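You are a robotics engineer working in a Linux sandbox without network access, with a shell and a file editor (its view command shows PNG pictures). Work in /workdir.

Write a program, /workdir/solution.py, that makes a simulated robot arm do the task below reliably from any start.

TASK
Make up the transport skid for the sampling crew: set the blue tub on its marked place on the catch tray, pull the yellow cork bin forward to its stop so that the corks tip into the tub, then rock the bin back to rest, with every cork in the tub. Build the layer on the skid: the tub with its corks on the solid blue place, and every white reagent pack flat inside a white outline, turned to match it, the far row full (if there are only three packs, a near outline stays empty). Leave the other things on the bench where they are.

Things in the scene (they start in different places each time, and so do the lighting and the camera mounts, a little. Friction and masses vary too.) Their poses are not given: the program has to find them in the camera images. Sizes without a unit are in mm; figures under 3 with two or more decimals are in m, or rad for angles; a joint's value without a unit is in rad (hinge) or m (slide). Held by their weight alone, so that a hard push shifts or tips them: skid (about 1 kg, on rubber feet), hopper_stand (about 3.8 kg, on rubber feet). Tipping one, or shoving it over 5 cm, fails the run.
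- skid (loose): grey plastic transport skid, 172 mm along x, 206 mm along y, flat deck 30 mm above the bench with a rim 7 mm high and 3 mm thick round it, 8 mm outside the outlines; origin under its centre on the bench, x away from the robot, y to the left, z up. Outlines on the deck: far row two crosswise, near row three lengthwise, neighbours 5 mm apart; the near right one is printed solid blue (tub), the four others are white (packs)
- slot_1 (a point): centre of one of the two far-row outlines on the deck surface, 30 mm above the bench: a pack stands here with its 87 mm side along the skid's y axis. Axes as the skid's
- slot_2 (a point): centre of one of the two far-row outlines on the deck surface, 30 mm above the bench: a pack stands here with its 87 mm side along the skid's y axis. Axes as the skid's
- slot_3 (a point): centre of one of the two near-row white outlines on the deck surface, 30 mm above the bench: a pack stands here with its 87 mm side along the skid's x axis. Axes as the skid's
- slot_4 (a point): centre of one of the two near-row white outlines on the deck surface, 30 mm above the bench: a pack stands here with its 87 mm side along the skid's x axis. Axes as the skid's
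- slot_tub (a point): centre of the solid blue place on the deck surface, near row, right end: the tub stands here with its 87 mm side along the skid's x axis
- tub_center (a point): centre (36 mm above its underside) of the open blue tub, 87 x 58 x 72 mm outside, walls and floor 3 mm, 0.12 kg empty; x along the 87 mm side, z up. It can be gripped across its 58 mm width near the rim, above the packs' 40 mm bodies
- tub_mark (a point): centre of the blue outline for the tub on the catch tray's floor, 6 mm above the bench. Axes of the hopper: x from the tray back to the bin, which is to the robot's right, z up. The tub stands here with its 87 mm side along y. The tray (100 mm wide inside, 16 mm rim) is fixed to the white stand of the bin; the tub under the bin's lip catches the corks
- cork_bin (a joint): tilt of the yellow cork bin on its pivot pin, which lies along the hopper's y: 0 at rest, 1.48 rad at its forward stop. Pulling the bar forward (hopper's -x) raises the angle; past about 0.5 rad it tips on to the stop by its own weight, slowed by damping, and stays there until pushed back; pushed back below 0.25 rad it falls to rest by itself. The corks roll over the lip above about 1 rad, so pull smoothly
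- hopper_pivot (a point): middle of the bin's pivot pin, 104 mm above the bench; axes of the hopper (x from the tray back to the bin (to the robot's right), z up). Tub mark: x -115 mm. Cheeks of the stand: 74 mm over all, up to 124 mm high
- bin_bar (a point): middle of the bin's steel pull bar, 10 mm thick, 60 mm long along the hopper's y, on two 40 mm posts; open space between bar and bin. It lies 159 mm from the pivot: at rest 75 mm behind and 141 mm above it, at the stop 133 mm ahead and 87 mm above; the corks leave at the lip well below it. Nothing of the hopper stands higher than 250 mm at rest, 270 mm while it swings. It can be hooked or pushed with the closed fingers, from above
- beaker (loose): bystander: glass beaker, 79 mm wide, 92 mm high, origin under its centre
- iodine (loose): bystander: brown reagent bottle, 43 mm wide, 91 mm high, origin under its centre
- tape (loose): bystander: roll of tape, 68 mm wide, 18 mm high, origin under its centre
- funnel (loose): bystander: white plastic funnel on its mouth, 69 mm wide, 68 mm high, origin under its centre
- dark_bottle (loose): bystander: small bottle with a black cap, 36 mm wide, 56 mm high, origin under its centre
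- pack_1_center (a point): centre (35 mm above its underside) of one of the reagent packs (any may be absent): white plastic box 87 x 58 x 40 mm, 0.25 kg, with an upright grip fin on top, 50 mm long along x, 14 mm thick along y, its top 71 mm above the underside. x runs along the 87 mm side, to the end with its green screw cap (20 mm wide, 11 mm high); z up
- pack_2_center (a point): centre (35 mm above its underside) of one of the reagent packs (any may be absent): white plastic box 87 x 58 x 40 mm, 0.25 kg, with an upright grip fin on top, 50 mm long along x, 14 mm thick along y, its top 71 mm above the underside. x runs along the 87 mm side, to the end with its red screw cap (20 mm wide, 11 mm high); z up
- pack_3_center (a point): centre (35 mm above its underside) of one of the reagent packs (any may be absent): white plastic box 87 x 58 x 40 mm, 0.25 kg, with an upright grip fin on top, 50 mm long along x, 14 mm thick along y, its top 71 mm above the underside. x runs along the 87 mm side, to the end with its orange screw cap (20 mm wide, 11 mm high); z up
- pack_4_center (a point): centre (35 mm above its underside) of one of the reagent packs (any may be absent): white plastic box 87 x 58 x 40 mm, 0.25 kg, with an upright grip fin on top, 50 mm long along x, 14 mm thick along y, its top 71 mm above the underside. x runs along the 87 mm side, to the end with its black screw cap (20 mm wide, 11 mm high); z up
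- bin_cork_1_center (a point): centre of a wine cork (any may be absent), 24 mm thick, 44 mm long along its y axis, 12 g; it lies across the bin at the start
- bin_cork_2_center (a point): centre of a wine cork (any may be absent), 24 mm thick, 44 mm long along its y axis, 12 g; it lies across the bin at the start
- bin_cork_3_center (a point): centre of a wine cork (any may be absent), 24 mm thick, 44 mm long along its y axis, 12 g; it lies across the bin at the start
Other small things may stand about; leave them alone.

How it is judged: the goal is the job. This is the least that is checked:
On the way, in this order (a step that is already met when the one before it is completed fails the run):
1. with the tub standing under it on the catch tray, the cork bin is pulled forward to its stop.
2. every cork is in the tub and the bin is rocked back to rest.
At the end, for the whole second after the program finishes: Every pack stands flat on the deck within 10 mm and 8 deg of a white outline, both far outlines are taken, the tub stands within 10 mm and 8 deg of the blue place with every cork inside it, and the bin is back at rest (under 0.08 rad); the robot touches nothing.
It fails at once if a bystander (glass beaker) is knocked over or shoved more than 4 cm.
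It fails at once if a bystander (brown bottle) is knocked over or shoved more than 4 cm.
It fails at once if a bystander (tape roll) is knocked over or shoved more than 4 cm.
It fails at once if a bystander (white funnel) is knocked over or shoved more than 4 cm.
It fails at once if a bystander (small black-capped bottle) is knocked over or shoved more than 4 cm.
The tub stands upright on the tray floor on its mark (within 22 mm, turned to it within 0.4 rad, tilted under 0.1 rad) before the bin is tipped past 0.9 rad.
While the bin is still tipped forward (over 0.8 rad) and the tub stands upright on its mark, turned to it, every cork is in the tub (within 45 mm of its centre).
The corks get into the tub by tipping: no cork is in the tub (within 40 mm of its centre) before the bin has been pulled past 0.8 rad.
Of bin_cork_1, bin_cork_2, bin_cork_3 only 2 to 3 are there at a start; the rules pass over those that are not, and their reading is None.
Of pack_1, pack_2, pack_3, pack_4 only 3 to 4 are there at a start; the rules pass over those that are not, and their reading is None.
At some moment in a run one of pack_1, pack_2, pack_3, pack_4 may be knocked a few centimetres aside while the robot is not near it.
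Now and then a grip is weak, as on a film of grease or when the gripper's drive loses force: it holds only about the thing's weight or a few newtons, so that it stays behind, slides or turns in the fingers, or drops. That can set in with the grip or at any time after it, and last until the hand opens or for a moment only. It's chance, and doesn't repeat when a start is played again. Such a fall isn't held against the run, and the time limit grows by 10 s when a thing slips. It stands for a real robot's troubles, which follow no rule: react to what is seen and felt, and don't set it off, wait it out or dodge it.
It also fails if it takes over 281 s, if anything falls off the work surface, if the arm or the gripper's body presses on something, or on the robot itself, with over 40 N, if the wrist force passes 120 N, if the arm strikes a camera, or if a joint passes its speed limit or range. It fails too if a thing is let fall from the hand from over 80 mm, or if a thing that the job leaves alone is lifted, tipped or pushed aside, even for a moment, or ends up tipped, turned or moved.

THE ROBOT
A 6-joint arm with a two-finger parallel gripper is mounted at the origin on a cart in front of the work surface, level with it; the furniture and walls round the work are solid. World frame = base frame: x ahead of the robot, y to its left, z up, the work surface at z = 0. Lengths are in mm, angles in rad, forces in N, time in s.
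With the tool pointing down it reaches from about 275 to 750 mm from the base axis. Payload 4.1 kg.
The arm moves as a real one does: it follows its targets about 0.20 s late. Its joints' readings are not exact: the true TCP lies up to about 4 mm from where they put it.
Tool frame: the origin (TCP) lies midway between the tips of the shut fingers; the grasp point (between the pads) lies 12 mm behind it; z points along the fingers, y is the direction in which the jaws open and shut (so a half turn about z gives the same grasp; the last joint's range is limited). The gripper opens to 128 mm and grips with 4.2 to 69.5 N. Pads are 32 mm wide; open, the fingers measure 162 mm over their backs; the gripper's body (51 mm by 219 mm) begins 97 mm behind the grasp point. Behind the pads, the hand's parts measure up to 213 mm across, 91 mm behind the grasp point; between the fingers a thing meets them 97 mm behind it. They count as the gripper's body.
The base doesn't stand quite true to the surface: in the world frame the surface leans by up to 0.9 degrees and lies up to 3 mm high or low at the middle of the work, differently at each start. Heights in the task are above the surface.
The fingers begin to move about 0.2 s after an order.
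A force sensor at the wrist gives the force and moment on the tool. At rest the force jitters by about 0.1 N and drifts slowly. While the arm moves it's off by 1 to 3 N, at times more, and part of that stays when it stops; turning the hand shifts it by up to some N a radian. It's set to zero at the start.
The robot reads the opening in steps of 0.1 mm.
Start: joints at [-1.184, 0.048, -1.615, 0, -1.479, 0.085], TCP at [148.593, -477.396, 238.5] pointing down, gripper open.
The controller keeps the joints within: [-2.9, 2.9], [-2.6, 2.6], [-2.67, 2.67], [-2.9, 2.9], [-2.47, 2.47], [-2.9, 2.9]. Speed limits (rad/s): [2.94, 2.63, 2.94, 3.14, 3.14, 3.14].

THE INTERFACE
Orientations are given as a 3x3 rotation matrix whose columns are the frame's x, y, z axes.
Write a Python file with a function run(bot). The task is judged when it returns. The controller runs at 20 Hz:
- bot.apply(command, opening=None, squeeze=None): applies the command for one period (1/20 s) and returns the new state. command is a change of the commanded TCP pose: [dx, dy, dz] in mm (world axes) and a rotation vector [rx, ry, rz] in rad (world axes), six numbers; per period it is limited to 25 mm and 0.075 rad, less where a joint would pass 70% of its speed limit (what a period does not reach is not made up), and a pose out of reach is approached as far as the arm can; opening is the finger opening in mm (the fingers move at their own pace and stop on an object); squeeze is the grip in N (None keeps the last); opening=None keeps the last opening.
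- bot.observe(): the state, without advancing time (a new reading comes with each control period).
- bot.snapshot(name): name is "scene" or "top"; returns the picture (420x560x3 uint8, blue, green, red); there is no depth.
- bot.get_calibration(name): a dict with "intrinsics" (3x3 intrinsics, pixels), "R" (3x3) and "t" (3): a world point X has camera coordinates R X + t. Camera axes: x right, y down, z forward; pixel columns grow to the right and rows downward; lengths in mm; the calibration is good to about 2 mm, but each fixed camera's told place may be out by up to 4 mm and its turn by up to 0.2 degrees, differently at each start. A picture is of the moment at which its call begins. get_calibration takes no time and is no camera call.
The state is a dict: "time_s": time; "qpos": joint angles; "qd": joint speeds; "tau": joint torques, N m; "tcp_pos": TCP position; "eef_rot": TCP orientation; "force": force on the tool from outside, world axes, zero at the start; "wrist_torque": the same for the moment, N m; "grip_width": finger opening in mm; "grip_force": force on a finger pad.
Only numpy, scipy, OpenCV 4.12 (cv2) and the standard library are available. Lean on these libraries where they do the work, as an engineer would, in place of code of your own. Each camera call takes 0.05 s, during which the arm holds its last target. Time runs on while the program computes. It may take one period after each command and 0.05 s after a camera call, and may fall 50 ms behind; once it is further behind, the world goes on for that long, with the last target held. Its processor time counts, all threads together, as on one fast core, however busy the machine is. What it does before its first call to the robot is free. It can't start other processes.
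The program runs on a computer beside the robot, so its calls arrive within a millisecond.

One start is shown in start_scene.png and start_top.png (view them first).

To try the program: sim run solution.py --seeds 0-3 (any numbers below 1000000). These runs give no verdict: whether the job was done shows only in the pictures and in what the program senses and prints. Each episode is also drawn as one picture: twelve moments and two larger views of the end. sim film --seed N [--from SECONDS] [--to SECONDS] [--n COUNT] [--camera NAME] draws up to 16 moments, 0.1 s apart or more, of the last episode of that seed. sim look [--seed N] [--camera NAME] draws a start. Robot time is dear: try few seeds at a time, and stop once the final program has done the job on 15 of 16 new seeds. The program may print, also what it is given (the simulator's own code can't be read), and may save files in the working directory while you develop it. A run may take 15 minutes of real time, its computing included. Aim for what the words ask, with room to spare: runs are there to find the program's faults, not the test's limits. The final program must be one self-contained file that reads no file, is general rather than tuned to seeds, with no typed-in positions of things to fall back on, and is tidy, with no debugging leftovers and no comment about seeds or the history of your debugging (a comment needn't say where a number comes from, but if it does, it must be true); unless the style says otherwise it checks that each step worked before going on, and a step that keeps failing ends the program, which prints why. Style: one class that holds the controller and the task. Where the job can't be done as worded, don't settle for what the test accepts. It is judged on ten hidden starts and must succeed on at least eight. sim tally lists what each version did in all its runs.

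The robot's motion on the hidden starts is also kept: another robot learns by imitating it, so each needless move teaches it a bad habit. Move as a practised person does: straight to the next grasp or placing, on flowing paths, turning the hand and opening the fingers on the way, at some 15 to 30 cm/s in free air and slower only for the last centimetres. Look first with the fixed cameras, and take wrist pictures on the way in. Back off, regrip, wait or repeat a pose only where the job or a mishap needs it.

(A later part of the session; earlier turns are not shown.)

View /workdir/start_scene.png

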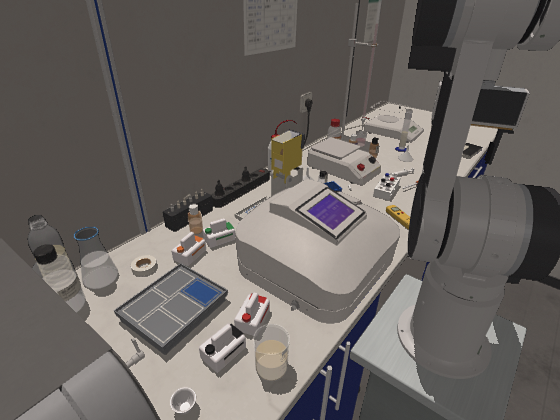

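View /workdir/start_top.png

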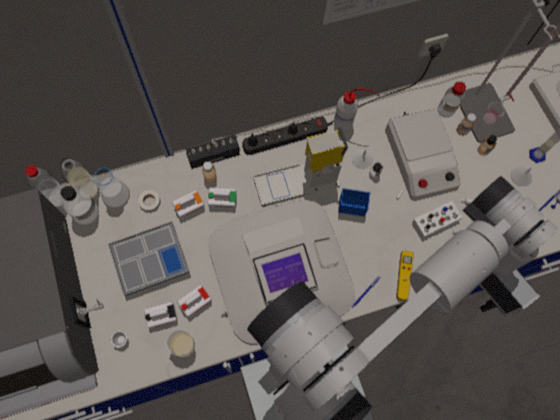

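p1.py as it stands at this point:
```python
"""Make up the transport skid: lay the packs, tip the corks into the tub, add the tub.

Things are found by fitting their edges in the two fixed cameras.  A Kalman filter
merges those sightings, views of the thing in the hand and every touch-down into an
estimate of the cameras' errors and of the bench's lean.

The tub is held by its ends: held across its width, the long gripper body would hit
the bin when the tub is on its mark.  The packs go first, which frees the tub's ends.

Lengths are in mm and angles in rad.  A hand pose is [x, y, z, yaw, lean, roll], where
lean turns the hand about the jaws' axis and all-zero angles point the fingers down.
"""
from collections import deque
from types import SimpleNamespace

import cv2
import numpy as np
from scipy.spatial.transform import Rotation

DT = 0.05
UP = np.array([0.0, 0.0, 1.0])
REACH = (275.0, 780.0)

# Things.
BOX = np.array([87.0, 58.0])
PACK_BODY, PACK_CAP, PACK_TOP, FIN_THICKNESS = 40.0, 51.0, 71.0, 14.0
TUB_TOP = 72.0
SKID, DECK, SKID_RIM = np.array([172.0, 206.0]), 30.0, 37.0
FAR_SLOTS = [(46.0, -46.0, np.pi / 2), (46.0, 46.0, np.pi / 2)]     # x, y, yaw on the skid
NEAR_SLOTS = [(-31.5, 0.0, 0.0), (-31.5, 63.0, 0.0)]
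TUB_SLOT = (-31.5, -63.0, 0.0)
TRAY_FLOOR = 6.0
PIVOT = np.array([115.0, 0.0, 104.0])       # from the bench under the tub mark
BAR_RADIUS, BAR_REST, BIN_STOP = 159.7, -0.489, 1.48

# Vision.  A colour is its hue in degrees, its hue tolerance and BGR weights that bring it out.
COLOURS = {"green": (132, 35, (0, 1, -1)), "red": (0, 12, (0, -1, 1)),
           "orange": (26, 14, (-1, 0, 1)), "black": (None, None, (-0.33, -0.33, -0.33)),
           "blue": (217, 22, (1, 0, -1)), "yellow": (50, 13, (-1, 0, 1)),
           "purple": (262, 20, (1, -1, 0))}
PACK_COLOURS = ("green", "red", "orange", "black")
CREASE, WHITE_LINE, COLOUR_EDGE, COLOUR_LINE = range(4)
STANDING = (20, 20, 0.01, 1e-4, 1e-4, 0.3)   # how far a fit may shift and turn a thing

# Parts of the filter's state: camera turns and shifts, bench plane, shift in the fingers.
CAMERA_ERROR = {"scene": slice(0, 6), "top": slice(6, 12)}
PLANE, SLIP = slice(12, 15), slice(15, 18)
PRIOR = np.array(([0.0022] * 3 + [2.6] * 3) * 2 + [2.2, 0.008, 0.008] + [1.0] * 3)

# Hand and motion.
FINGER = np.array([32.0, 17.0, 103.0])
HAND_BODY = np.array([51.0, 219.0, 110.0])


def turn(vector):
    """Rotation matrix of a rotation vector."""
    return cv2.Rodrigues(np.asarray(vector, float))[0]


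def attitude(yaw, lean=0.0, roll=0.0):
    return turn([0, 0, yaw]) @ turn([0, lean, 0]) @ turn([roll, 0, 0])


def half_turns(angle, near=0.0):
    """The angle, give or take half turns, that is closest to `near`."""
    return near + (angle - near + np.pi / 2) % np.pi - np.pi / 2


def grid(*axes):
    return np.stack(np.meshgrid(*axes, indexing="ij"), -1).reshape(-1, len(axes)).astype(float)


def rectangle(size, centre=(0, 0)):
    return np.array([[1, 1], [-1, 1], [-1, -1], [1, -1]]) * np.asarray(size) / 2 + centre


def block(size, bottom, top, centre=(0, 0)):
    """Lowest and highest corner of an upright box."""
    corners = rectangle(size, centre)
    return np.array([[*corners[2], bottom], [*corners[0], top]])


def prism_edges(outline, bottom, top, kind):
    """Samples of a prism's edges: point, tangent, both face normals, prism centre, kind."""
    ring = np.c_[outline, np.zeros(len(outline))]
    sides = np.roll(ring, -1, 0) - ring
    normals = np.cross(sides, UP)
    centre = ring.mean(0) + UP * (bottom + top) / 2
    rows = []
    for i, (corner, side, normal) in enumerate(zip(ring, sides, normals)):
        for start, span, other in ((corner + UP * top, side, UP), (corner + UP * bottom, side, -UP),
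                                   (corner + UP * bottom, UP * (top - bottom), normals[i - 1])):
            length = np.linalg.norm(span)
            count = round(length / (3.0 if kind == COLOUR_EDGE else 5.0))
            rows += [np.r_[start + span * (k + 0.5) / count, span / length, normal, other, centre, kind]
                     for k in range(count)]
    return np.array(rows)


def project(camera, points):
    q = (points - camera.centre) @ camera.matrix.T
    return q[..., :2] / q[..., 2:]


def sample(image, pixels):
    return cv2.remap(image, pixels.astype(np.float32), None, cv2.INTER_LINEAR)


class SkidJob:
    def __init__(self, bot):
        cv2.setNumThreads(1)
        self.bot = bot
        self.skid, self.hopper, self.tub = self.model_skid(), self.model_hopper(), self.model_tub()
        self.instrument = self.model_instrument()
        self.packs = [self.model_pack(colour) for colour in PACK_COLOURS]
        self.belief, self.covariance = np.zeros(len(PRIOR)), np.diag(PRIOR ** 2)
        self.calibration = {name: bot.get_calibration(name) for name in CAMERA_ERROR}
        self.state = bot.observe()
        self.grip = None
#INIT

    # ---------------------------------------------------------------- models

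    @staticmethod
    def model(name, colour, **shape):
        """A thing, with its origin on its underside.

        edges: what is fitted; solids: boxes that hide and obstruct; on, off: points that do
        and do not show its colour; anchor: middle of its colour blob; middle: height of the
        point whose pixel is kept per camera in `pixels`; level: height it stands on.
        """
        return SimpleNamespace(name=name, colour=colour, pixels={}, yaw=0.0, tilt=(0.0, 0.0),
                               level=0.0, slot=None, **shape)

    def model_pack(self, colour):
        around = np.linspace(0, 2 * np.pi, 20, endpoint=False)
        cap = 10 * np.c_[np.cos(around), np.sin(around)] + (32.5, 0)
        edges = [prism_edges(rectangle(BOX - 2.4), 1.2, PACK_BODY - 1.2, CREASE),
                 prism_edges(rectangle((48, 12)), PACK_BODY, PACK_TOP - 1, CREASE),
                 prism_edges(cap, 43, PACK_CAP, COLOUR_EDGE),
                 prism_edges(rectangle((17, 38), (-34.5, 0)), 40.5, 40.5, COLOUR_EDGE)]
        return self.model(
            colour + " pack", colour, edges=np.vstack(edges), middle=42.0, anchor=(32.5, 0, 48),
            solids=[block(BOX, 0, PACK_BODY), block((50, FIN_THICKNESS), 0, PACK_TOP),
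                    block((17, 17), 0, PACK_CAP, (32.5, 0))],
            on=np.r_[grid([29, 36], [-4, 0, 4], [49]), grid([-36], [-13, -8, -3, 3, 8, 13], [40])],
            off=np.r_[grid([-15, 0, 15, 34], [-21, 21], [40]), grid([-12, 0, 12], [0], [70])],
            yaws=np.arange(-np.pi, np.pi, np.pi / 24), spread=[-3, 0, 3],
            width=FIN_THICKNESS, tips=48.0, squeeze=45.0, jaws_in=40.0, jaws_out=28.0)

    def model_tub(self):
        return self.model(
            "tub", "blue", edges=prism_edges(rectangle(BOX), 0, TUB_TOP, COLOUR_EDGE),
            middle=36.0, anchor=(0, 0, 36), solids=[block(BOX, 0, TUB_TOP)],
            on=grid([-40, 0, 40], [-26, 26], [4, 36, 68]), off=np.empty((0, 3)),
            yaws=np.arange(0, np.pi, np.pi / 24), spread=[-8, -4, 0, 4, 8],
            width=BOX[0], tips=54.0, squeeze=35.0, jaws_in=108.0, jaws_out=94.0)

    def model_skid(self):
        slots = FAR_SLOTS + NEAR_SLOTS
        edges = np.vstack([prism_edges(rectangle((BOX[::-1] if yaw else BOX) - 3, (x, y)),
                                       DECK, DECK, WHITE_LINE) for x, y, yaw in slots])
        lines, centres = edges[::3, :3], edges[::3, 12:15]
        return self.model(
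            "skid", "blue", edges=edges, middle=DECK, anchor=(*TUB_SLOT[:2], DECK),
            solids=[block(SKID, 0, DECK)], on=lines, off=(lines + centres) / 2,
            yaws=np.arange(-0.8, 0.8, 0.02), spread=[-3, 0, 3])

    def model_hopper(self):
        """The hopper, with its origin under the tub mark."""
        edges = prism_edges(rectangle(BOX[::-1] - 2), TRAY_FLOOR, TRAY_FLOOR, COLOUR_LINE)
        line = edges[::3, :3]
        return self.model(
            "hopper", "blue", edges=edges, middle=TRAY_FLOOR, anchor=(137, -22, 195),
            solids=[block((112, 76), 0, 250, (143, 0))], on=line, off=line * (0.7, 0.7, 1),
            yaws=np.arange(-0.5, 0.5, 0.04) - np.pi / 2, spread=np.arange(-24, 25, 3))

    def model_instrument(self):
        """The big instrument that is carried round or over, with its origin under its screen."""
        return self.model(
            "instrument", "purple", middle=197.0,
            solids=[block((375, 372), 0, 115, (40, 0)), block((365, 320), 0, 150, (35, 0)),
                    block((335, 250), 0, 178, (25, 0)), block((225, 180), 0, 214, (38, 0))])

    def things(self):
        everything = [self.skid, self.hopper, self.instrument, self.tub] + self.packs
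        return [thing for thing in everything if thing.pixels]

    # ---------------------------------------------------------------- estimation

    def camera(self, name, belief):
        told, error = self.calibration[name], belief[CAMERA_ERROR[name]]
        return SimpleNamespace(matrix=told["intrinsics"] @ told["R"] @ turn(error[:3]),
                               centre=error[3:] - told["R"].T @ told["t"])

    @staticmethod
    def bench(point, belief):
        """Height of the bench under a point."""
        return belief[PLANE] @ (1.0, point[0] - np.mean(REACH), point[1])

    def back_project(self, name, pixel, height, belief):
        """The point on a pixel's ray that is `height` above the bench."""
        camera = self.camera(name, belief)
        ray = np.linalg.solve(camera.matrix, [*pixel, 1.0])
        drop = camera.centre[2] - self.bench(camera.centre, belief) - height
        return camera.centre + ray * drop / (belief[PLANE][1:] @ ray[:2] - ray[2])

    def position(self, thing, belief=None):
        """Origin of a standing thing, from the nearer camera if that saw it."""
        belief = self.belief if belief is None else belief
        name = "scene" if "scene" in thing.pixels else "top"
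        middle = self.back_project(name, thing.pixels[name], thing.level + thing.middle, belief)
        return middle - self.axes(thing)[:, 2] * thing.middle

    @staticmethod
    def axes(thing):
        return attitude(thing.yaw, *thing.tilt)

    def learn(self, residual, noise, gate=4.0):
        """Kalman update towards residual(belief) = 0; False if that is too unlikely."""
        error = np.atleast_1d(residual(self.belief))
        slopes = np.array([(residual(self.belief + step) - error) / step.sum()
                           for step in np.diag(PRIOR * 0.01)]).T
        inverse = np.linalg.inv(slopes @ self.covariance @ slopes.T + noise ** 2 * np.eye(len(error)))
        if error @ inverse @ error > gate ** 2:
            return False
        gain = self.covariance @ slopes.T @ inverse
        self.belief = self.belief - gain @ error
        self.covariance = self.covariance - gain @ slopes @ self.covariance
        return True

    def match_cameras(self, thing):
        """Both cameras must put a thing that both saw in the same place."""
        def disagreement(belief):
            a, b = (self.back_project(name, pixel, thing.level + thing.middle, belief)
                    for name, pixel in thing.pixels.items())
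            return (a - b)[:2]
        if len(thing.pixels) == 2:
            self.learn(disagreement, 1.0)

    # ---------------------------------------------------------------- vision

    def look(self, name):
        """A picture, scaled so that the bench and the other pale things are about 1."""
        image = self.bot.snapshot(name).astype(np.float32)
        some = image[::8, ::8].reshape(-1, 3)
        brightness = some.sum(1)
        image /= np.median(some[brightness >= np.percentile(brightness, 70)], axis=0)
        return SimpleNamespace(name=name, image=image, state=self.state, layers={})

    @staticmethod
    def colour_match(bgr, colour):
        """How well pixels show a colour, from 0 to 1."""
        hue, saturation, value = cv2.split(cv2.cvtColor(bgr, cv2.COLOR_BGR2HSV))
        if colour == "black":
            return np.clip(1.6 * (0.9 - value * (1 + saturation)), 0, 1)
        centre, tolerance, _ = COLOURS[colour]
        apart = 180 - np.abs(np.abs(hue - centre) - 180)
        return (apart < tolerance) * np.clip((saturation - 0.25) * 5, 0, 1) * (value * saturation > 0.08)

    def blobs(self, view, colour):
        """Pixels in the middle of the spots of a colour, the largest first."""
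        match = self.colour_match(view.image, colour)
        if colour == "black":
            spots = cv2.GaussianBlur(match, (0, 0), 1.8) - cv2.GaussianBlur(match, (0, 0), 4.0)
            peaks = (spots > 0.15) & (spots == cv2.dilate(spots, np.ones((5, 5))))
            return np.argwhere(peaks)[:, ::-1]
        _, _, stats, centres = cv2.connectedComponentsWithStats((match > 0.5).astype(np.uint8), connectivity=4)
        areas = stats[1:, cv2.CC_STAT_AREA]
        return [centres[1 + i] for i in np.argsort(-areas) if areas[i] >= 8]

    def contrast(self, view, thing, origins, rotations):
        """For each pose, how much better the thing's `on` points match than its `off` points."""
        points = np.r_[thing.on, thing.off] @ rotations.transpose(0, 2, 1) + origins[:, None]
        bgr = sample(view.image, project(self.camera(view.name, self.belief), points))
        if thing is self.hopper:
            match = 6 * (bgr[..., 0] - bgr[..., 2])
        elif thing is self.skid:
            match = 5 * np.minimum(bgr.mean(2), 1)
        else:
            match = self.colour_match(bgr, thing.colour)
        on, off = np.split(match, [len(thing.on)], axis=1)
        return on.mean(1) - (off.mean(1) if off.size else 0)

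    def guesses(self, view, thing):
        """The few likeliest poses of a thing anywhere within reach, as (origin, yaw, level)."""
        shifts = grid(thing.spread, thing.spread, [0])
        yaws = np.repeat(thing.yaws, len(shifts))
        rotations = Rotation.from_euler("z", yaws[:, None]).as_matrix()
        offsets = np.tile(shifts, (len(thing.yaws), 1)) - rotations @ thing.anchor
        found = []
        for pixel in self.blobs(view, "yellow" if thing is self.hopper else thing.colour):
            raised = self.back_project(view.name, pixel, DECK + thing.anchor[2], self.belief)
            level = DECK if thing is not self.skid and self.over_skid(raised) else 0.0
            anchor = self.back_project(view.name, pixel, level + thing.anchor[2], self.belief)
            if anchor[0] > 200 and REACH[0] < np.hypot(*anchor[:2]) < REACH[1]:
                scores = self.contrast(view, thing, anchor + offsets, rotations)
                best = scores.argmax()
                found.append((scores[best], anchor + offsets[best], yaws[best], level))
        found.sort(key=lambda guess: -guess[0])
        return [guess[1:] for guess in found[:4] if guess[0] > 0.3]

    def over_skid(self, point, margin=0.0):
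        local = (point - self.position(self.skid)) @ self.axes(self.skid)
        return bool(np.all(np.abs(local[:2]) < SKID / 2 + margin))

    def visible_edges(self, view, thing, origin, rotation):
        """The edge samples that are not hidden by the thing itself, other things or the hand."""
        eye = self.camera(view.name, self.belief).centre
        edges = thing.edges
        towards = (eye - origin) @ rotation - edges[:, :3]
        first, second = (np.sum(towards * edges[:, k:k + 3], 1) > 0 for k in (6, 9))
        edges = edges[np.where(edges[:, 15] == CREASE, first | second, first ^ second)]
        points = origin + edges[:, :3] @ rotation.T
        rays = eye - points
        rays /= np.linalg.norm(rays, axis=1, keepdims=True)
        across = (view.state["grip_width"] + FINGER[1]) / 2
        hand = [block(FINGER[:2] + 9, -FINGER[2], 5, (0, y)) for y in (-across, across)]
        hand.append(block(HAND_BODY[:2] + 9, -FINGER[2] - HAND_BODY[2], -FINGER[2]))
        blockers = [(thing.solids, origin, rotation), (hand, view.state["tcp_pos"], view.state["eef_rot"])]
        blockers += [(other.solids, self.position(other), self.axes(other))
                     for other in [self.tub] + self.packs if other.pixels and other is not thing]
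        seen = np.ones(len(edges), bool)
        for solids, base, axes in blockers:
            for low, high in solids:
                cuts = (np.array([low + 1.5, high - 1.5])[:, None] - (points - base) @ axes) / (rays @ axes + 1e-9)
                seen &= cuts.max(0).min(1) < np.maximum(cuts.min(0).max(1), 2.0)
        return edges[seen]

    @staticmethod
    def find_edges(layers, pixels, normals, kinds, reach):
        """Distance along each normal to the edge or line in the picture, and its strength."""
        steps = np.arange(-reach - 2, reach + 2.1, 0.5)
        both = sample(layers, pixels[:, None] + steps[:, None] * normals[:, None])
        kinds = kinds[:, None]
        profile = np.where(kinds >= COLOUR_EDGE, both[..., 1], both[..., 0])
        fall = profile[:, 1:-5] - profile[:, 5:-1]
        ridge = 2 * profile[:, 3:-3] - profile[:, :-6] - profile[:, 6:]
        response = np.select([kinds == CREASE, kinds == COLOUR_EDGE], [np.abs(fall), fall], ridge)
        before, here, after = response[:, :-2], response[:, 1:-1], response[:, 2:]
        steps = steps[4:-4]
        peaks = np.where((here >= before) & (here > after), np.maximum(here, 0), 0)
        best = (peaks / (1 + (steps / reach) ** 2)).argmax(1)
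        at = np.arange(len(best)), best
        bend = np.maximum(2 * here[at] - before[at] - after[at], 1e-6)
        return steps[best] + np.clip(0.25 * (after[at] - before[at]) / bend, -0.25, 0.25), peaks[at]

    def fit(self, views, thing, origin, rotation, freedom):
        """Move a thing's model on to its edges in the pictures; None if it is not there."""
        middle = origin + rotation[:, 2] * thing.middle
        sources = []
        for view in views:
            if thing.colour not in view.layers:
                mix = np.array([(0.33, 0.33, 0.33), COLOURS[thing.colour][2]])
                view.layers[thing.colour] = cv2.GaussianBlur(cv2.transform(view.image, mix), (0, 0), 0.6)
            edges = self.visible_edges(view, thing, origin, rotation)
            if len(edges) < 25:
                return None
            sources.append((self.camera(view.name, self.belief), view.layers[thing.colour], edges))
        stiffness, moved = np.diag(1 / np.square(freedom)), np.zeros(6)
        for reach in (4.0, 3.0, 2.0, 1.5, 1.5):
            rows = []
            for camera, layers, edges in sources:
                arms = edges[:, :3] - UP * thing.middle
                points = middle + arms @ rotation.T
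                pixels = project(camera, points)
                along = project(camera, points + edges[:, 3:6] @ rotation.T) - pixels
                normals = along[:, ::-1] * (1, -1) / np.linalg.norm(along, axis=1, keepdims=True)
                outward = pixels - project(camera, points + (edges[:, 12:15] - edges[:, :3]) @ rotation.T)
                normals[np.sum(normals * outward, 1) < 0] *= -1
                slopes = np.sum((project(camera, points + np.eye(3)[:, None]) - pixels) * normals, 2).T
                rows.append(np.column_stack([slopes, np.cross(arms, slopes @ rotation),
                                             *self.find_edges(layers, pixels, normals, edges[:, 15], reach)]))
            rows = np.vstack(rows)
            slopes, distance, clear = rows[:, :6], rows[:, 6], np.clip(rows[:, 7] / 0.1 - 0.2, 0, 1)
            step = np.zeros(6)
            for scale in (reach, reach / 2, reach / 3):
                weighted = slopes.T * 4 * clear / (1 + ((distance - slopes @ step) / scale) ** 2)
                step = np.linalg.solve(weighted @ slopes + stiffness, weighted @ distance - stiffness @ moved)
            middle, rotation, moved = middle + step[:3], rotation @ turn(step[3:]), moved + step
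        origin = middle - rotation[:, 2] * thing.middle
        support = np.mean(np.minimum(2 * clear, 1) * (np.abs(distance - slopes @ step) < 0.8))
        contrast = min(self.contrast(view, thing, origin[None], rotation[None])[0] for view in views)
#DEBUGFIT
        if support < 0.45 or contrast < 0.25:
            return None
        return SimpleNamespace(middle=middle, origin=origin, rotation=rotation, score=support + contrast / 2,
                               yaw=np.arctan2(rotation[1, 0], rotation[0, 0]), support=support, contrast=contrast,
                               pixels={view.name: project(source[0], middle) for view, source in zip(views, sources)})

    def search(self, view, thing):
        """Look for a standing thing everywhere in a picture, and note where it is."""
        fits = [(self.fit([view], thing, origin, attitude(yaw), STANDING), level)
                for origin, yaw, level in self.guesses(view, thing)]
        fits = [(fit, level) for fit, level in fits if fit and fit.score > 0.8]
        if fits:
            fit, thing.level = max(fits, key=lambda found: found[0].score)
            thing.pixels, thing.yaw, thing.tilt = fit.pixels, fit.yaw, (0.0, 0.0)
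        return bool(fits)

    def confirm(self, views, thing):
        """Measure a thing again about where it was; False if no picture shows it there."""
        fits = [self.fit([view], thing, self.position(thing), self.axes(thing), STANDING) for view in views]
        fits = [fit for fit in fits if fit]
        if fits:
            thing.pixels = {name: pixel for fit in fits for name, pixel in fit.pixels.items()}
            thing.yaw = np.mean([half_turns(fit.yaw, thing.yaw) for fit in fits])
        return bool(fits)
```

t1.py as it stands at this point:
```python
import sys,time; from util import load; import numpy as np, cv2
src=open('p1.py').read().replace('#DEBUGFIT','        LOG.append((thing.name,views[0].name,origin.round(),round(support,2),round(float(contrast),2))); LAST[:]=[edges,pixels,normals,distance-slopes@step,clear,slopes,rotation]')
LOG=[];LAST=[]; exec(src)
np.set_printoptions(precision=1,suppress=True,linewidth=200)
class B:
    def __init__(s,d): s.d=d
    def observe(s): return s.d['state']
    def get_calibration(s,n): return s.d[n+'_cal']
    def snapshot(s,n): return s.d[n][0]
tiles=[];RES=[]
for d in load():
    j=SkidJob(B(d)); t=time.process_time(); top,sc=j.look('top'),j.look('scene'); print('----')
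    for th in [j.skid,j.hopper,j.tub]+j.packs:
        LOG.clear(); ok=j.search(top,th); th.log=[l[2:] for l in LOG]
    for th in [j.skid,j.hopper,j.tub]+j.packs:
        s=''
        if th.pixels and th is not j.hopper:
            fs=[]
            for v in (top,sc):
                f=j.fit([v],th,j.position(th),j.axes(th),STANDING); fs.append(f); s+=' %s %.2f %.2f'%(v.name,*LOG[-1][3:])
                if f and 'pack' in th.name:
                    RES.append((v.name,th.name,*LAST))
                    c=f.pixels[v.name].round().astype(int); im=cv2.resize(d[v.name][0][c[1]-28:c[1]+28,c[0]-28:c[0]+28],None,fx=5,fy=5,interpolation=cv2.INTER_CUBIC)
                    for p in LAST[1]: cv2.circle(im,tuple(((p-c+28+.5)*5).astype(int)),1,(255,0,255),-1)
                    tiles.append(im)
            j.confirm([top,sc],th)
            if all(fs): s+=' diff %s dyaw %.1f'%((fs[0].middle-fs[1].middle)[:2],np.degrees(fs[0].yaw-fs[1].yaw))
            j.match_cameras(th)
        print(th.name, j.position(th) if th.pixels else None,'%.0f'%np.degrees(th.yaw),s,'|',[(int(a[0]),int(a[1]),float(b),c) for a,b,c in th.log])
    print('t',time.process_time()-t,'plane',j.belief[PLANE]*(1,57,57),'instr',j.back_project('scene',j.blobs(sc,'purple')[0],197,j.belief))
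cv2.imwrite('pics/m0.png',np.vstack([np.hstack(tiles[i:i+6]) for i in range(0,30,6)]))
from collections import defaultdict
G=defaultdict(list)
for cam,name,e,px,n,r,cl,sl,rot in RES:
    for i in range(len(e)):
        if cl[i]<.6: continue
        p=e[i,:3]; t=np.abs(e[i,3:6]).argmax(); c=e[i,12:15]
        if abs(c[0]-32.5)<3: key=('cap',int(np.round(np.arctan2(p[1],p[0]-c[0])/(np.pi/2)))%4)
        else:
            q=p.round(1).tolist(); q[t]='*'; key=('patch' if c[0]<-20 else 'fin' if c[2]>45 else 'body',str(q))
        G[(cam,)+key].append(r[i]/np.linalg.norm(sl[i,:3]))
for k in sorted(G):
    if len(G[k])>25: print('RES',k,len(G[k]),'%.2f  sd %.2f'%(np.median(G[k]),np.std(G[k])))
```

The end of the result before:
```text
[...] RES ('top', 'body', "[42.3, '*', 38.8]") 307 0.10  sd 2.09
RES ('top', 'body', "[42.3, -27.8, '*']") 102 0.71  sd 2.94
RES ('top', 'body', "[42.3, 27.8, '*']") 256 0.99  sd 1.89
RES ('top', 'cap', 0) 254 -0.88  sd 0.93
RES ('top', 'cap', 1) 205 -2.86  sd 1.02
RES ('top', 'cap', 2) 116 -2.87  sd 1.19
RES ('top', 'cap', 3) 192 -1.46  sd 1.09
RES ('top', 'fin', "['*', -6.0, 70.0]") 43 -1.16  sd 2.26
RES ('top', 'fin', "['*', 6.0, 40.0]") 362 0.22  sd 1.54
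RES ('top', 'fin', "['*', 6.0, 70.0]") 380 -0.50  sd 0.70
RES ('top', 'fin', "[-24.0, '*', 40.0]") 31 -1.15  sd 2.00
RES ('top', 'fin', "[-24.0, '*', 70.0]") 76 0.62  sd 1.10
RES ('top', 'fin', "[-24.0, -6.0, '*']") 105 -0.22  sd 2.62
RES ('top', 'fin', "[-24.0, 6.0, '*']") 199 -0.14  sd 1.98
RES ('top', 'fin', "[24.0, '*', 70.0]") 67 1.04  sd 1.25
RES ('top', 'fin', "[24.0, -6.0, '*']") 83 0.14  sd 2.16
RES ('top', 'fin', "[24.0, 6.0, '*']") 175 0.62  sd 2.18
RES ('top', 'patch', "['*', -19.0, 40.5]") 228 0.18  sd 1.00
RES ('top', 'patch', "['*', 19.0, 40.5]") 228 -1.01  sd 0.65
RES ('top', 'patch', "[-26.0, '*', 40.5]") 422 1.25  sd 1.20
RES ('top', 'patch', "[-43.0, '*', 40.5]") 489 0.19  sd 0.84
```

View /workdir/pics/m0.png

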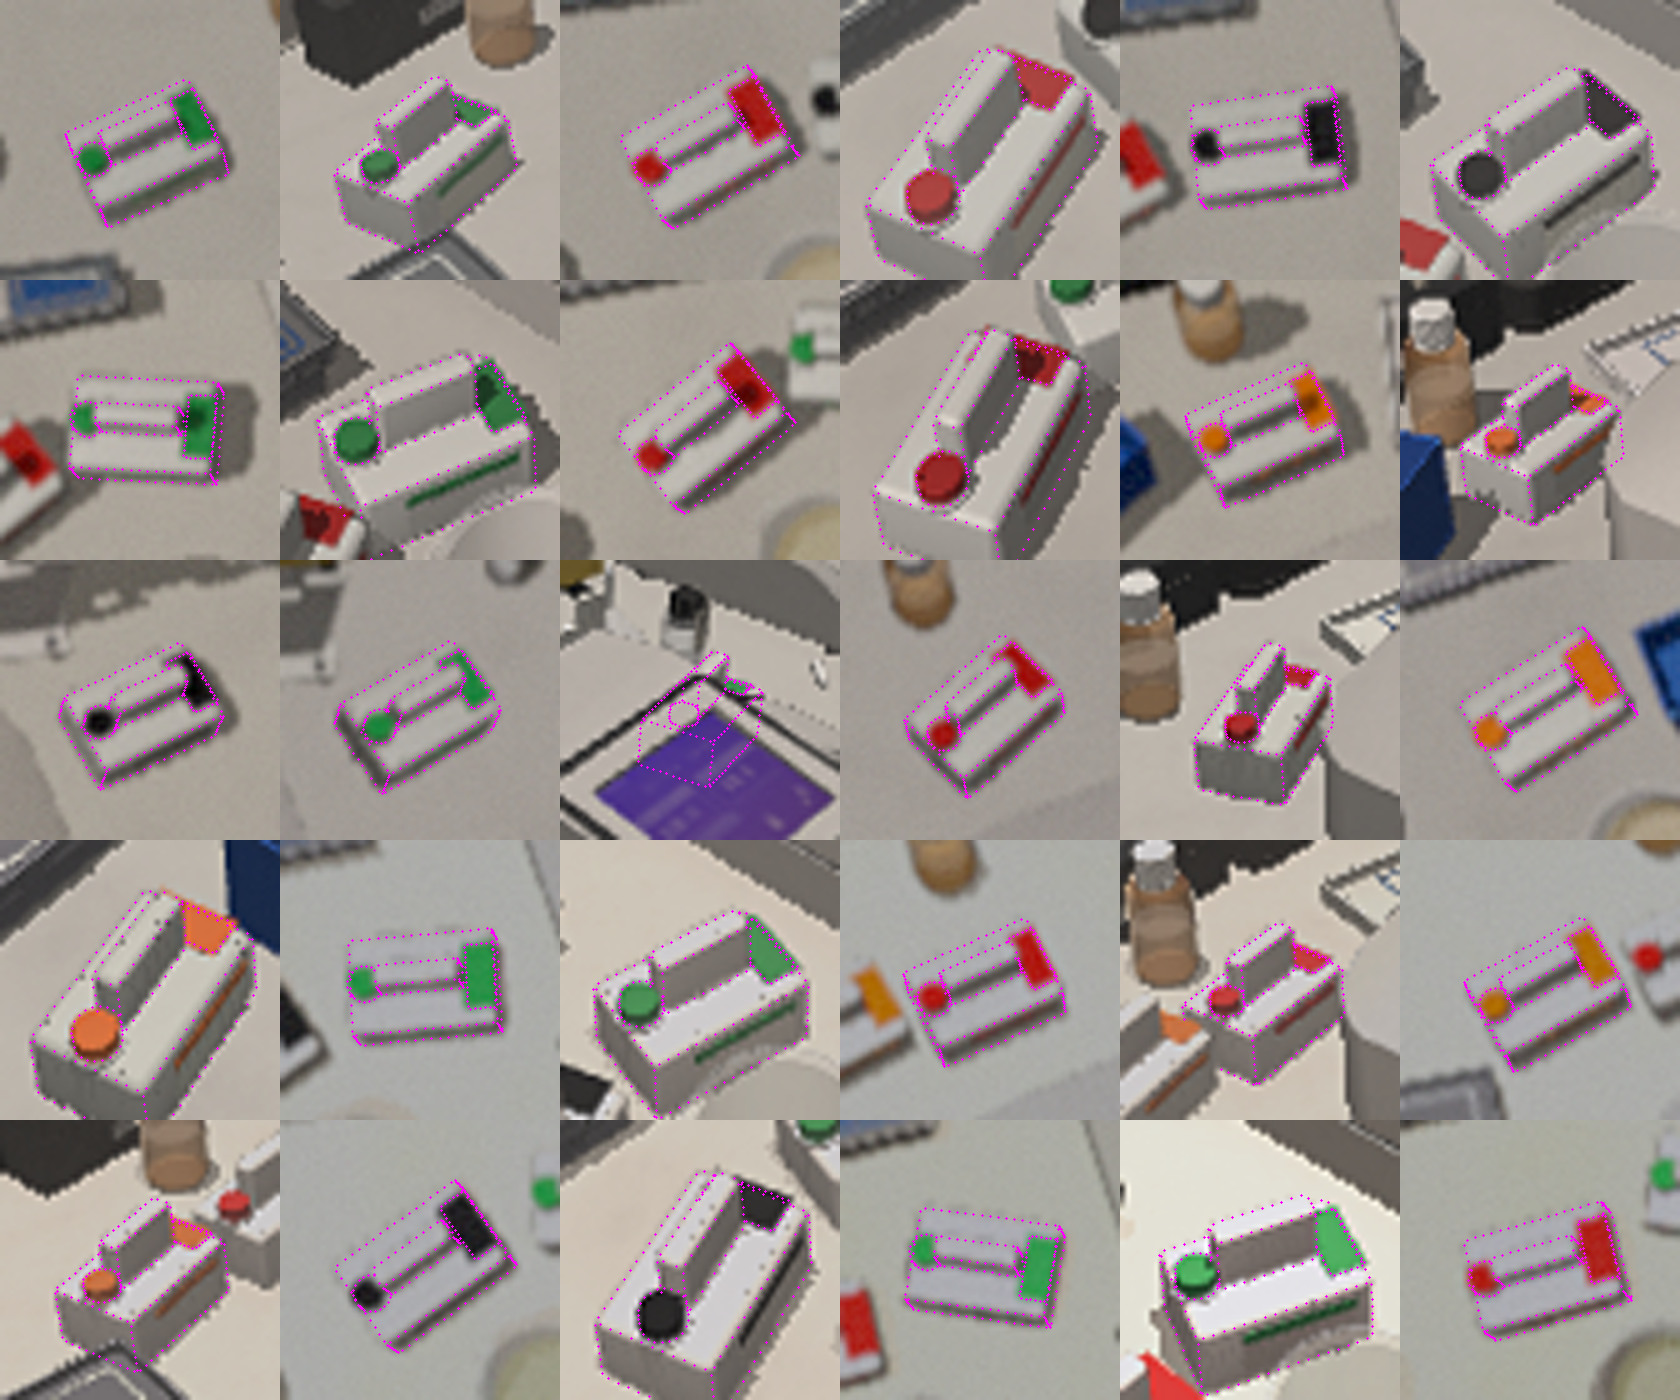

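```bash
cd /workdir; python3 - <<'E'
s=open('p1.py').read()
s=s.replace("cap = 10 * np.c_[np.cos(around), np.sin(around)] + (32.5, 0)","cap = 9 * np.c_[np.cos(around), np.sin(around)] + (33, 0)")
s=s.replace("prism_edges(cap, 43, PACK_CAP,","prism_edges(cap, 45, PACK_CAP,").replace("rectangle((17, 38), (-34.5, 0)), 40.5, 40.5","rectangle((18.5, 38.5), (-34.25, 0)), 41.2, 41.2").replace("(32.5, 0","(33, 0")
s=s.replace("for other in [self.tub] + self.packs if other.pixels and other is not thing]","for other in self.things() if other is not thing and thing is not self.hopper]")
s=s.replace("for reach in (4.0, 3.0, 2.0, 1.5, 1.5)","for reach in (4.0, 3.0, 2.0, 1.5)")
old=s[s.index("        seen = np.ones(len(edges), bool)"):s.index("    @staticmethod\n    def find_edges")]
s=s.replace(old,'''        boxes, bases, axes = map(np.array, zip(*[(solid + [[1.5], [-1.5]], base, frame)
                                                 for solids, base, frame in blockers for solid in solids]))
        starts = axes.transpose(0, 2, 1) @ (points.T - bases[..., None])
        low, high = (boxes.transpose(1, 0, 2)[..., None] - starts) / (axes.transpose(0, 2, 1) @ rays.T + 1e-9)
        enter, leave = np.minimum(low, high).max(1), np.maximum(low, high).min(1)
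        return edges[np.all(leave < np.maximum(enter, 2.0), axis=0)]

''')
s=s.replace('''on=grid([-40, 0, 40], [-26, 26], [4, 36, 68])''','''on=grid([-43, -20, 20, 43], [-29, 29], [0, 36, 72])''')
open('p1.py','w').write(s)
s=open('t1.py').read()
s=s.replace("print('----')","print('----'); j.instrument.pixels={'scene':j.blobs(sc,'purple')[0]}")
s=s.replace("if f and 'pack' in th.name:","if f and sys.argv[1] in th.name:").replace("range(0,30,6)","range(0,min(30,len(tiles)-5),6)")
open('t1.py','w').write(s)
E
export OMP_NUM_THREADS=1 OPENBLAS_NUM_THREADS=1; python3 t1.py pack | cut -c1-110; python3 -m cProfile -s tottime t1.py tub | grep -A16 tottime
```

View /workdir/pics/m0.png

```text
----
skid [554.9 315.4   0.1] -10  top 1.00 1.16 scene 1.00 1.42 diff [4.4 4.2] dyaw 0.0 | [(558, 318, 1.0, 1.16), 
hopper [ 661.4 -109.1    0. ] -95  | [(664, -107, 1.0, 0.81), (756, -223, 0.26, 0.29), (170, -219, 0.08, 0.2)]
tub None 0  | [(539, -330, 0.23, 0.67), (502, 251, 0.23, 0.3)]
green pack [683.9 162.3  -0.4] 97  top 0.77 1.00 scene 0.80 0.86 diff [ 2.1 -2.2] dyaw 0.7 | [(686, 165, 0.77,
red pack [374.8 347.1   1.5] 102  top 0.82 1.00 scene 0.74 0.83 diff [ 1.8 -1.1] dyaw 0.5 | [(379, 349, 0.82, 
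orange pack None 0  | [(702, 73, 0.1, 0.23), (295, -408, 0.23, 0.17)]
black pack [366.2 238.7   1.6] 79  top 0.79 0.97 scene 0.78 0.84 diff [1.3 0.3] dyaw 1.4 | [(371, 241, 0.8, 0.
t 4.475070897 plane [-0.1 -0.   0.4] instr [332.7 -32.1 196.9]
----
skid [546.8 321.3  -1. ] -9  top 0.99 1.10 scene 1.00 1.66 diff [ 7.  -1.8] dyaw -0.0 | [(550, 321, 0.99, 1.1)
hopper [ 674.7 -111.9   -0.2] -104  | [(678, -113, 0.99, 0.7), (177, -227, 0.1, 0.29)]
tub None 0  | [(667, 176, 0.43, 0.55), (504, 276, 0.39, 0.29)]
green pack [373.4 245.8  -2.1] 67  top 0.71 0.84 scene 0.76 1.00 diff [ 1.  -3.6] dyaw 1.2 | [(376, 244, 0.72,
red pack [367.2 348.6  -2.5] 110  top 0.76 1.00 scene 0.70 0.75 diff [ 0.5 -0.3] dyaw 0.2 | [(370, 347, 0.74, 
orange pack [672.3  46.8  -0.3] 95  top 0.76 1.00 scene 0.85 0.90 diff [ 2.6 -4.4] dyaw 0.8 | [(676, 45, 0.76,
black pack [ 514.7 -311.1   -3.6] 96  top 0.76 0.97 scene 0.76 0.97 | [(517, -312, 0.76, 0.97), (331, 513, 0.1
t 2.8614390499999995 plane [-1.2  0.2  0.4] instr [333.3 -26.8 194.7]
----
skid [541.5 316.6  -0.2] 2  top 0.89 0.71 scene 0.93 1.23 diff [-2.7 -3.6] dyaw 0.3 | [(540, 314, 0.9, 0.71), 
hopper [ 663.5 -123.4   -0.1] -102  | [(662, -126, 1.0, 0.73), (171, -233, 0.11, 0.27)]
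tub None 0  | [(369, 236, 0.41, 0.55), (501, 263, 0.46, 0.24)]
green pack [ 520.8 -336.5    0. ] 102  top 0.82 0.94 scene 0.82 0.94 | [(519, -339, 0.82, 0.94), (519, -339, 0
red pack [657.3  50.5   0.1] 114  top 0.80 1.00 scene 0.79 0.82 diff [-0.1  1.2] dyaw 2.7 | [(656, 48, 0.81, 1
orange pack [365.  347.1  -2.3] 104  top 0.81 1.00 scene 0.75 0.83 diff [ 1.3 -3.4] dyaw 0.6 | [(364, 342, 0.8
black pack None 0  | [(607, -489, 0.25, 0.6), (334, -528, 0.31, 0.33), (431, -552, 0.29, 0.58)]
t 1.0281993459999992 plane [-0.   0.5 -0.1] instr [329.7 -24.4 195.2]
----
skid [557.6 324.3   0.7] -9  top 0.94 0.71 scene 1.00 1.29 diff [-6.6 -0.1] dyaw -0.6 | [(554, 324, 0.94, 0.71
hopper [ 667.9 -123.3    0.2] -102  | [(665, -124, 0.98, 0.75)]
tub [ 522.8 -321.2   -0.1] 91  top 0.68 0.50 scene 1.00 0.04 | [(519, -322, 0.69, 0.5), (507, 280, 0.33, 0.33)
green pack [365.2 233.7   1.2] 74  top 0.69 0.98 scene 0.77 0.97 diff [-0.7  1.7] dyaw 1.1 | [(362, 234, 0.71,
red pack [656.2  63.3   0. ] 94  top 0.76 1.00 scene 0.68 0.90 diff [-1.  -0.5] dyaw 2.2 | [(652, 62, 0.76, 1.
orange pack [663.1 162.9  -0.4] 100  top 0.73 1.00 scene 0.79 0.87 diff [ 0.6 -1.5] dyaw 1.0 | [(660, 161, 0.7
black pack [363.5 349.5   0.8] 106  top 0.80 0.96 scene 0.71 0.82 diff [ 1.3 -1.1] dyaw 0.4 | [(362, 348, 0.8,
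t 1.2828291279999995 plane [ 0.5 -0.2 -0.1] instr [334.6 -29.5 198.4]
----
skid [559.4 330.8   1. ] -5  top 0.97 0.76 scene 1.00 1.43 diff [-7.9  0.7] dyaw -0.2 | [(556, 330, 0.97, 0.76
hopper [ 664.  -123.9    0.2] -104  | [(660, -124, 1.0, 0.82), (645, -192, 0.42, 0.54), (175, -233, 0.17, 0.31
tub None 0  | [(640, 177, 0.45, 0.58), (510, 267, 0.32, 0.16)]
green pack [373.9 233.    0.5] 62  top 0.72 0.89 scene 0.73 1.00 diff [ 0.4 -1. ] dyaw 1.1 | [(370, 233, 0.72,
red pack [364.1 347.9   0.8] 86  top 0.76 0.98 scene 0.73 0.93 diff [0.3 0.2] dyaw 1.7 | [(361, 347, 0.76, 0.9
orange pack [ 528.5 -335.6   -0.6] 81  top 0.74 1.00 scene 0.74 1.00 | [(525, -336, 0.74, 1.0), (525, -336, 0.
black pack [657.9  41.4   0.1] 107  top 0.70 0.98 scene 0.71 0.88 diff [ 2.  -4.7] dyaw 0.2 | [(654, 40, 0.71,
t 1.216932401000001 plane [-0.1 -0.1  0.6] instr [335.7 -30.5 196.8]
----
skid [555.5 319.5   0.6] -2  top 0.94 0.63 scene 1.00 1.18 diff [-4.5  1.1] dyaw -0.1 | [(553, 320, 0.94, 0.63
hopper [ 680.8 -116.6    0.1] -100  | [(678, -116, 1.0, 0.73), (179, -234, 0.1, 0.26)]
tub [ 533.5 -333.    -0.1] 93  top 0.90 0.36 scene 0.97 0.04 | [(531, -333, 0.89, 0.36), (512, 270, 0.45, 0.2)
green pack [363.9 347.5   0.3] 87  top 0.63 0.92 scene 0.75 0.92 diff [-0.2 -0.5] dyaw 1.6 | [(362, 347, 0.63,
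red pack [685.6 166.4   0.3] 113  top 0.67 1.00 scene 0.78 0.75 diff [ 1.6 -1.7] dyaw -0.0 | [(683, 166, 0.67,
orange pack [670.5  47.4  -0.1] 76  top 0.73 1.00 scene 0.81 1.00 diff [ 0.6 -1.2] dyaw 2.6 | [(668, 47, 0.72,
black pack [360.4 237.3   2. ] 112  top 0.83 0.90 scene 0.69 0.69 diff [-0.2  0.7] dyaw -0.5 | [(358, 238, 0.8
t 0.9864382270000007 plane [-0.1 -0.2  0.4] instr [342.2 -35.8 197.2]
----
skid [554.9 333.1   0.3] -6  top 0.97 0.90 scene 0.98 1.27 diff [3.4 4.4] dyaw 0.2 | [(557, 336, 0.97, 0.9), (
hopper [ 650.6 -107.6    0.1] -94  | [(653, -105, 1.0, 0.74), (743, -220, 0.24, 0.26)]
tub None 0  | [(670, 147, 0.33, 0.37), (506, 289, 0.42, 0.35)]
green pack [366.2 349.1  -1.3] 90  top 0.77 0.98 scene 0.73 0.92 diff [ 1.2 -2.8] dyaw 2.4 | [(369, 350, 0.77,
red pack [674.8  36.6   0.4] 71  top 0.81 1.00 scene 0.74 0.91 diff [ 3.7 -4.3] dyaw 3.1 | [(678, 38, 0.81, 1.
orange pack None 0  | [(765, 9, 0.22, 0.22)]
black pack [365.5 232.4   0.4] 112  top 0.87 0.99 scene 0.77 0.74 diff [ 1.2 -1.7] dyaw -1.3 | [(369, 233, 0.8
t 1.0027566230000016 plane [-0.6  0.5  0.6] instr [333.3 -31.9 194.4]
----
skid [558.5 320.2  -1.4] 6  top 0.91 0.58 scene 1.00 1.22 diff [ 9.3 -3. ] dyaw -0.3 | [(563, 319, 0.91, 0.58)
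hopper [ 654.4 -103.    -0.4] -92  | [(659, -104, 1.0, 0.78), (471, -86, 0.22, 0.57), (174, -221, 0.07, 0.18)]
tub None 0  | [(392, 353, 0.39, 0.54), (531, 236, 0.4, 0.22)]
green pack [654.5 163.7  -1.2] 66  top 0.55 0.93 scene 0.71 0.91 diff [ 1.3 -2.8] dyaw 1.7 | [(658, 162, 0.56,
red pack [374.7 247.1   0.9] 106  top 0.75 1.00 scene 0.56 0.75 diff [0.8 1.2] dyaw 0.2 | [(380, 247, 0.74, 1.
orange pack [ 522.3 -318.3   -1.7] 119  top 0.66 0.83 scene 0.66 0.83 | [(526, -319, 0.64, 0.83), (523, -321, 
black pack [653.5  34.5  -1.5] 92  top 0.71 0.98 scene 0.65 0.59 diff [ 5.8 -0.1] dyaw 11.3 | [(661, 34, 0.72,
t 1.1972540600000006 plane [-0.7 -0.5  0.6] instr [338.6 -28.6 197.7]
----
skid [547.5 335.9   0.6] 6  top 0.85 0.51 scene 0.98 1.00 diff [-6.1 -0.4] dyaw -0.3 | [(544, 335, 0.85, 0.51)
hopper [ 672.4 -122.2    0.1] -99  | [(669, -123, 1.0, 0.78), (666, 215, 0.24, 0.75), (543, 318, 0.22, 0.5), (
tub [362.5 236.6   1.1] 73  top 0.56 0.51 scene 0.94 0.44 diff [1.8 0.7] dyaw 1.8 | [(362, 236, 0.55, 0.51), (
green pack [653.   43.8   0.7] 85  top 0.76 1.00 scene 0.81 0.82 diff [-0.4 -1.4] dyaw 3.2 | [(651, 42, 0.76, 
red pack [364.9 343.8   1.7] 80  top 0.72 0.97 scene 0.82 1.00 diff [-0.6 -1.1] dyaw 0.4 | [(363, 342, 0.72, 0
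orange pack [679.7 157.8   0.9] 103  top 0.72 1.00 scene 0.86 0.83 diff [ 0.3 -0.9] dyaw -0.2 | [(678, 156, 0.
black pack None 0  | [(604, -486, 0.26, 0.59), (588, -477, 0.25, 0.62), (676, -327, 0.31, 0.35)]
t 1.0750416439999988 plane [ 0.5 -0.1  0.2] instr [336.  -26.9 197.5]
----
skid [550.4 332.9   0.8] 0  top 0.99 0.97 scene 1.00 1.42 diff [-2.8  3.4] dyaw -0.1 | [(550, 335, 0.99, 0.97)
hopper [ 667.5 -127.3    0.2] -101  | [(667, -126, 1.0, 0.83), (748, -240, 0.3, 0.23)]
tub [372.4 348.5   1.7] 66  top 0.82 0.53 scene 1.00 0.69 diff [1.4 1.5] dyaw -1.5 | [(374, 351, 0.82, 0.53), 
green pack [658.4 170.4   0.9] 97  top 0.87 0.97 scene 0.71 0.76 diff [ 1.7 -3. ] dyaw 0.5 | [(659, 171, 0.86,
red pack [357.3 239.6   2.6] 92  top 0.85 1.00 scene 0.76 0.83 diff [-0. -1.] dyaw 1.3 | [(357, 241, 0.86, 1.0
orange pack [643.4  31.1  -0.1] 106  top 0.75 1.00 scene 0.63 0.75 diff [7.4 0.5] dyaw 13.1 | [(650, 33, 0.75,
black pack None 0  | [(253, 732, 0.18, 0.78), (602, -481, 0.24, 0.59), (589, -472, 0.23, 0.57), (436, 549, 0.2
t 0.7515341159999984 plane [ 0.  -0.2  0.5] instr [337.1 -31.4 197.3]
----
skid [533.5 324.7  -0.5] -10  top 0.99 1.40 scene 1.00 1.84 diff [-0.6 -3.7] dyaw -0.1 | [(533, 322, 0.99, 1.4
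hopper [ 656.6 -105.5   -0.1] -103  | [(677, -42, 0.25, 0.94), (656, -108, 1.0, 0.84), (168, -231, 0.1, 0.37)]
tub [675.6  23.6  -0.2] -176  top 0.49 0.64 scene 0.45 0.57 | [(675, 22, 0.5, 0.63), (486, 279, 0.47, 0.32)]
green pack [358.4 240.1  -1.8] 68  top 0.68 0.89 scene 0.64 1.00 diff [-0.4 -3.1] dyaw 1.5 | [(356, 237, 0.69,
red pack [674.5 163.5   0.1] 113  top 0.79 1.00 scene 0.77 0.75 diff [0.3 0.1] dyaw -0.3 | [(673, 162, 0.8, 1.
orange pack None 0  | [(697, 65, 0.23, 0.49)]
black pack [355.9 348.1  -2.3] 74  top 0.66 0.82 scene 0.62 1.00 diff [-0.3 -1.2] dyaw 0.4 | [(353, 345, 0.66,
t 0.957354059 plane [-0.7  0.4 -0.1] instr [328.6 -26.7 195.1]
RES ('scene', 'body', "['*', -27.8, 38.8]") 213 -1.19  sd 1.91
RES ('scene', 'body', "['*', 27.8, 1.2]") 368 0.20  sd 1.70
RES ('scene', 'body', "['*', 27.8, 38.8]") 447 0.60  sd 1.08
RES ('scene', 'body', "[-42.3, '*', 38.8]") 226 2.45  sd 1.96
RES ('scene', 'body', "[-42.3, 27.8, '*']") 185 -0.64  sd 1.34
RES ('scene', 'body', "[42.3, '*', 1.2]") 279 0.10  sd 1.59
RES ('scene', 'body', "[42.3, '*', 38.8]") 332 0.28  sd 1.72
RES ('scene', 'body', "[42.3, -27.8, '*']") 236 0.28  sd 1.46
RES ('scene', 'body', "[42.3, 27.8, '*']") 102 -0.03  sd 1.92
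RES ('scene', 'cap', 0) 241 0.47  sd 1.26
RES ('scene', 'cap', 1) 197 -0.62  sd 1.62
RES ('scene', 'cap', 2) 189 -0.00  sd 0.70
RES ('scene', 'cap', 3) 148 0.60  sd 0.56
RES ('scene', 'fin', "['*', -6.0, 70.0]") 148 -0.92  sd 1.73
RES ('scene', 'fin', "['*', 6.0, 40.0]") 268 -0.43  sd 1.29
RES ('scene', 'fin', "['*', 6.0, 70.0]") 330 0.19  sd 0.98
RES ('scene', 'fin', "[-24.0, '*', 70.0]") 45 -0.90  sd 2.03
RES ('scene', 'fin', "[-24.0, 6.0, '*']") 133 -0.24  sd 1.70
RES ('scene', 'fin', "[24.0, '*', 70.0]") 67 -0.44  sd 1.02
RES ('scene', 'fin', "[24.0, -6.0, '*']") 151 0.24  sd 1.46
RES ('scene', 'fin', "[24.0, 6.0, '*']") 133 0.28  sd 1.90
RES ('scene', 'patch', "['*', -19.2, 41.2]") 55 1.65  sd 0.89
RES ('scene', 'patch', "['*', 19.2, 41.2]") 150 -0.09  sd 0.56
RES ('scene', 'patch', "[-25.0, '*', 41.2]") 140 0.19  sd 0.60
RES ('scene', 'patch', "[-43.5, '*', 41.2]") 326 0.75  sd 0.55
RES ('top', 'body', "['*', -27.8, 38.8]") 141 -1.75  sd 1.71
RES ('top', 'body', "['*', 27.8, 1.2]") 601 0.43  sd 1.61
RES ('top', 'body', "['*', 27.8, 38.8]") 644 0.02  sd 0.78
RES ('top', 'body', "[-42.3, '*', 1.2]") 189 0.42  sd 2.04
RES ('top', 'body', "[-42.3, '*', 38.8]") 349 1.42  sd 2.12
RES ('top', 'body', "[-42.3, -27.8, '*']") 101 0.57  sd 1.91
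RES ('top', 'body', "[-42.3, 27.8, '*']") 234 0.59  sd 2.20
RES ('top', 'body', "[42.3, '*', 1.2]") 192 0.43  sd 2.44
RES ('top', 'body', "[42.3, '*', 38.8]") 310 0.01  sd 2.16
RES ('top', 'body', "[42.3, -27.8, '*']") 103 0.73  sd 2.93
RES ('top', 'body', "[42.3, 27.8, '*']") 259 0.79  sd 1.87
RES ('top', 'cap', 0) 257 -0.32  sd 0.87
RES ('top', 'cap', 1) 172 -1.67  sd 0.89
RES ('top', 'cap', 2) 171 -1.14  sd 1.22
RES ('top', 'cap', 3) 155 -0.62  sd 0.93
RES ('top', 'fin', "['*', -6.0, 70.0]") 41 -1.61  sd 2.13
RES ('top', 'fin', "['*', 6.0, 40.0]") 361 0.20  sd 1.54
RES ('top', 'fin', "['*', 6.0, 70.0]") 380 -0.55  sd 0.68
RES ('top', 'fin', "[-24.0, '*', 40.0]") 31 -1.28  sd 2.02
RES ('top', 'fin', "[-24.0, '*', 70.0]") 76 0.81  sd 1.09
RES ('top', 'fin', "[-24.0, -6.0, '*']") 105 -0.12  sd 2.64
RES ('top', 'fin', "[-24.0, 6.0, '*']") 197 -0.07  sd 1.87
RES ('top', 'fin', "[24.0, '*', 70.0]") 67 0.88  sd 1.34
RES ('top', 'fin', "[24.0, -6.0, '*']") 85 0.03  sd 2.11
RES ('top', 'fin', "[24.0, 6.0, '*']") 172 0.46  sd 2.17
RES ('top', 'patch', "['*', -19.2, 41.2]") 228 -0.15  sd 1.10
RES ('top', 'patch', "['*', 19.2, 41.2]") 228 -1.06  sd 0.70
RES ('top', 'patch', "[-25.0, '*', 41.2]") 400 0.19  sd 1.01
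RES ('top', 'patch', "[-43.5, '*', 41.2]") 491 -0.11  sd 0.83
   ncalls  tottime  percall  cumtime  percall filename:lineno(function)
     8370    3.008    0.000    3.008    0.000 <string>:100(project)
     1417    1.766    0.001    6.229    0.004 <string>:272(contrast)
    49249    1.195    0.000    1.195    0.000 {Rodrigues}
    27487    0.784    0.000    1.128    0.000 _index_tricks_impl.py:344(__getitem__)
     3081    0.710    0.000    0.710    0.000 {remap}
      431    0.565    0.001    3.908    0.009 <string>:348(fit)
    28752    0.470    0.000    0.470    0.000 {method 'reduce' of 'numpy.ufunc' objects}
     1664    0.448    0.000    0.829    0.000 <string>:330(find_edges)
     1321    0.361    0.000    0.361    0.000 {split}
    18339    0.318    0.000    0.786    0.000 _linalg.py:382(solve)
    15611    0.302    0.000    0.759    0.000 <string>:191(camera)
    13347    0.271    0.000    1.952    0.000 <string>:201(back_project)
      431    0.240    0.001    1.086    0.003 <string>:307(visible_edges)
      104    0.227    0.002    0.227    0.002 {transform}
      242    0.214    0.001    1.409    0.006 <string>:83(prism_edges)
     1321    0.213    0.000    0.775    0.001 <string>:251(colour_match)
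```

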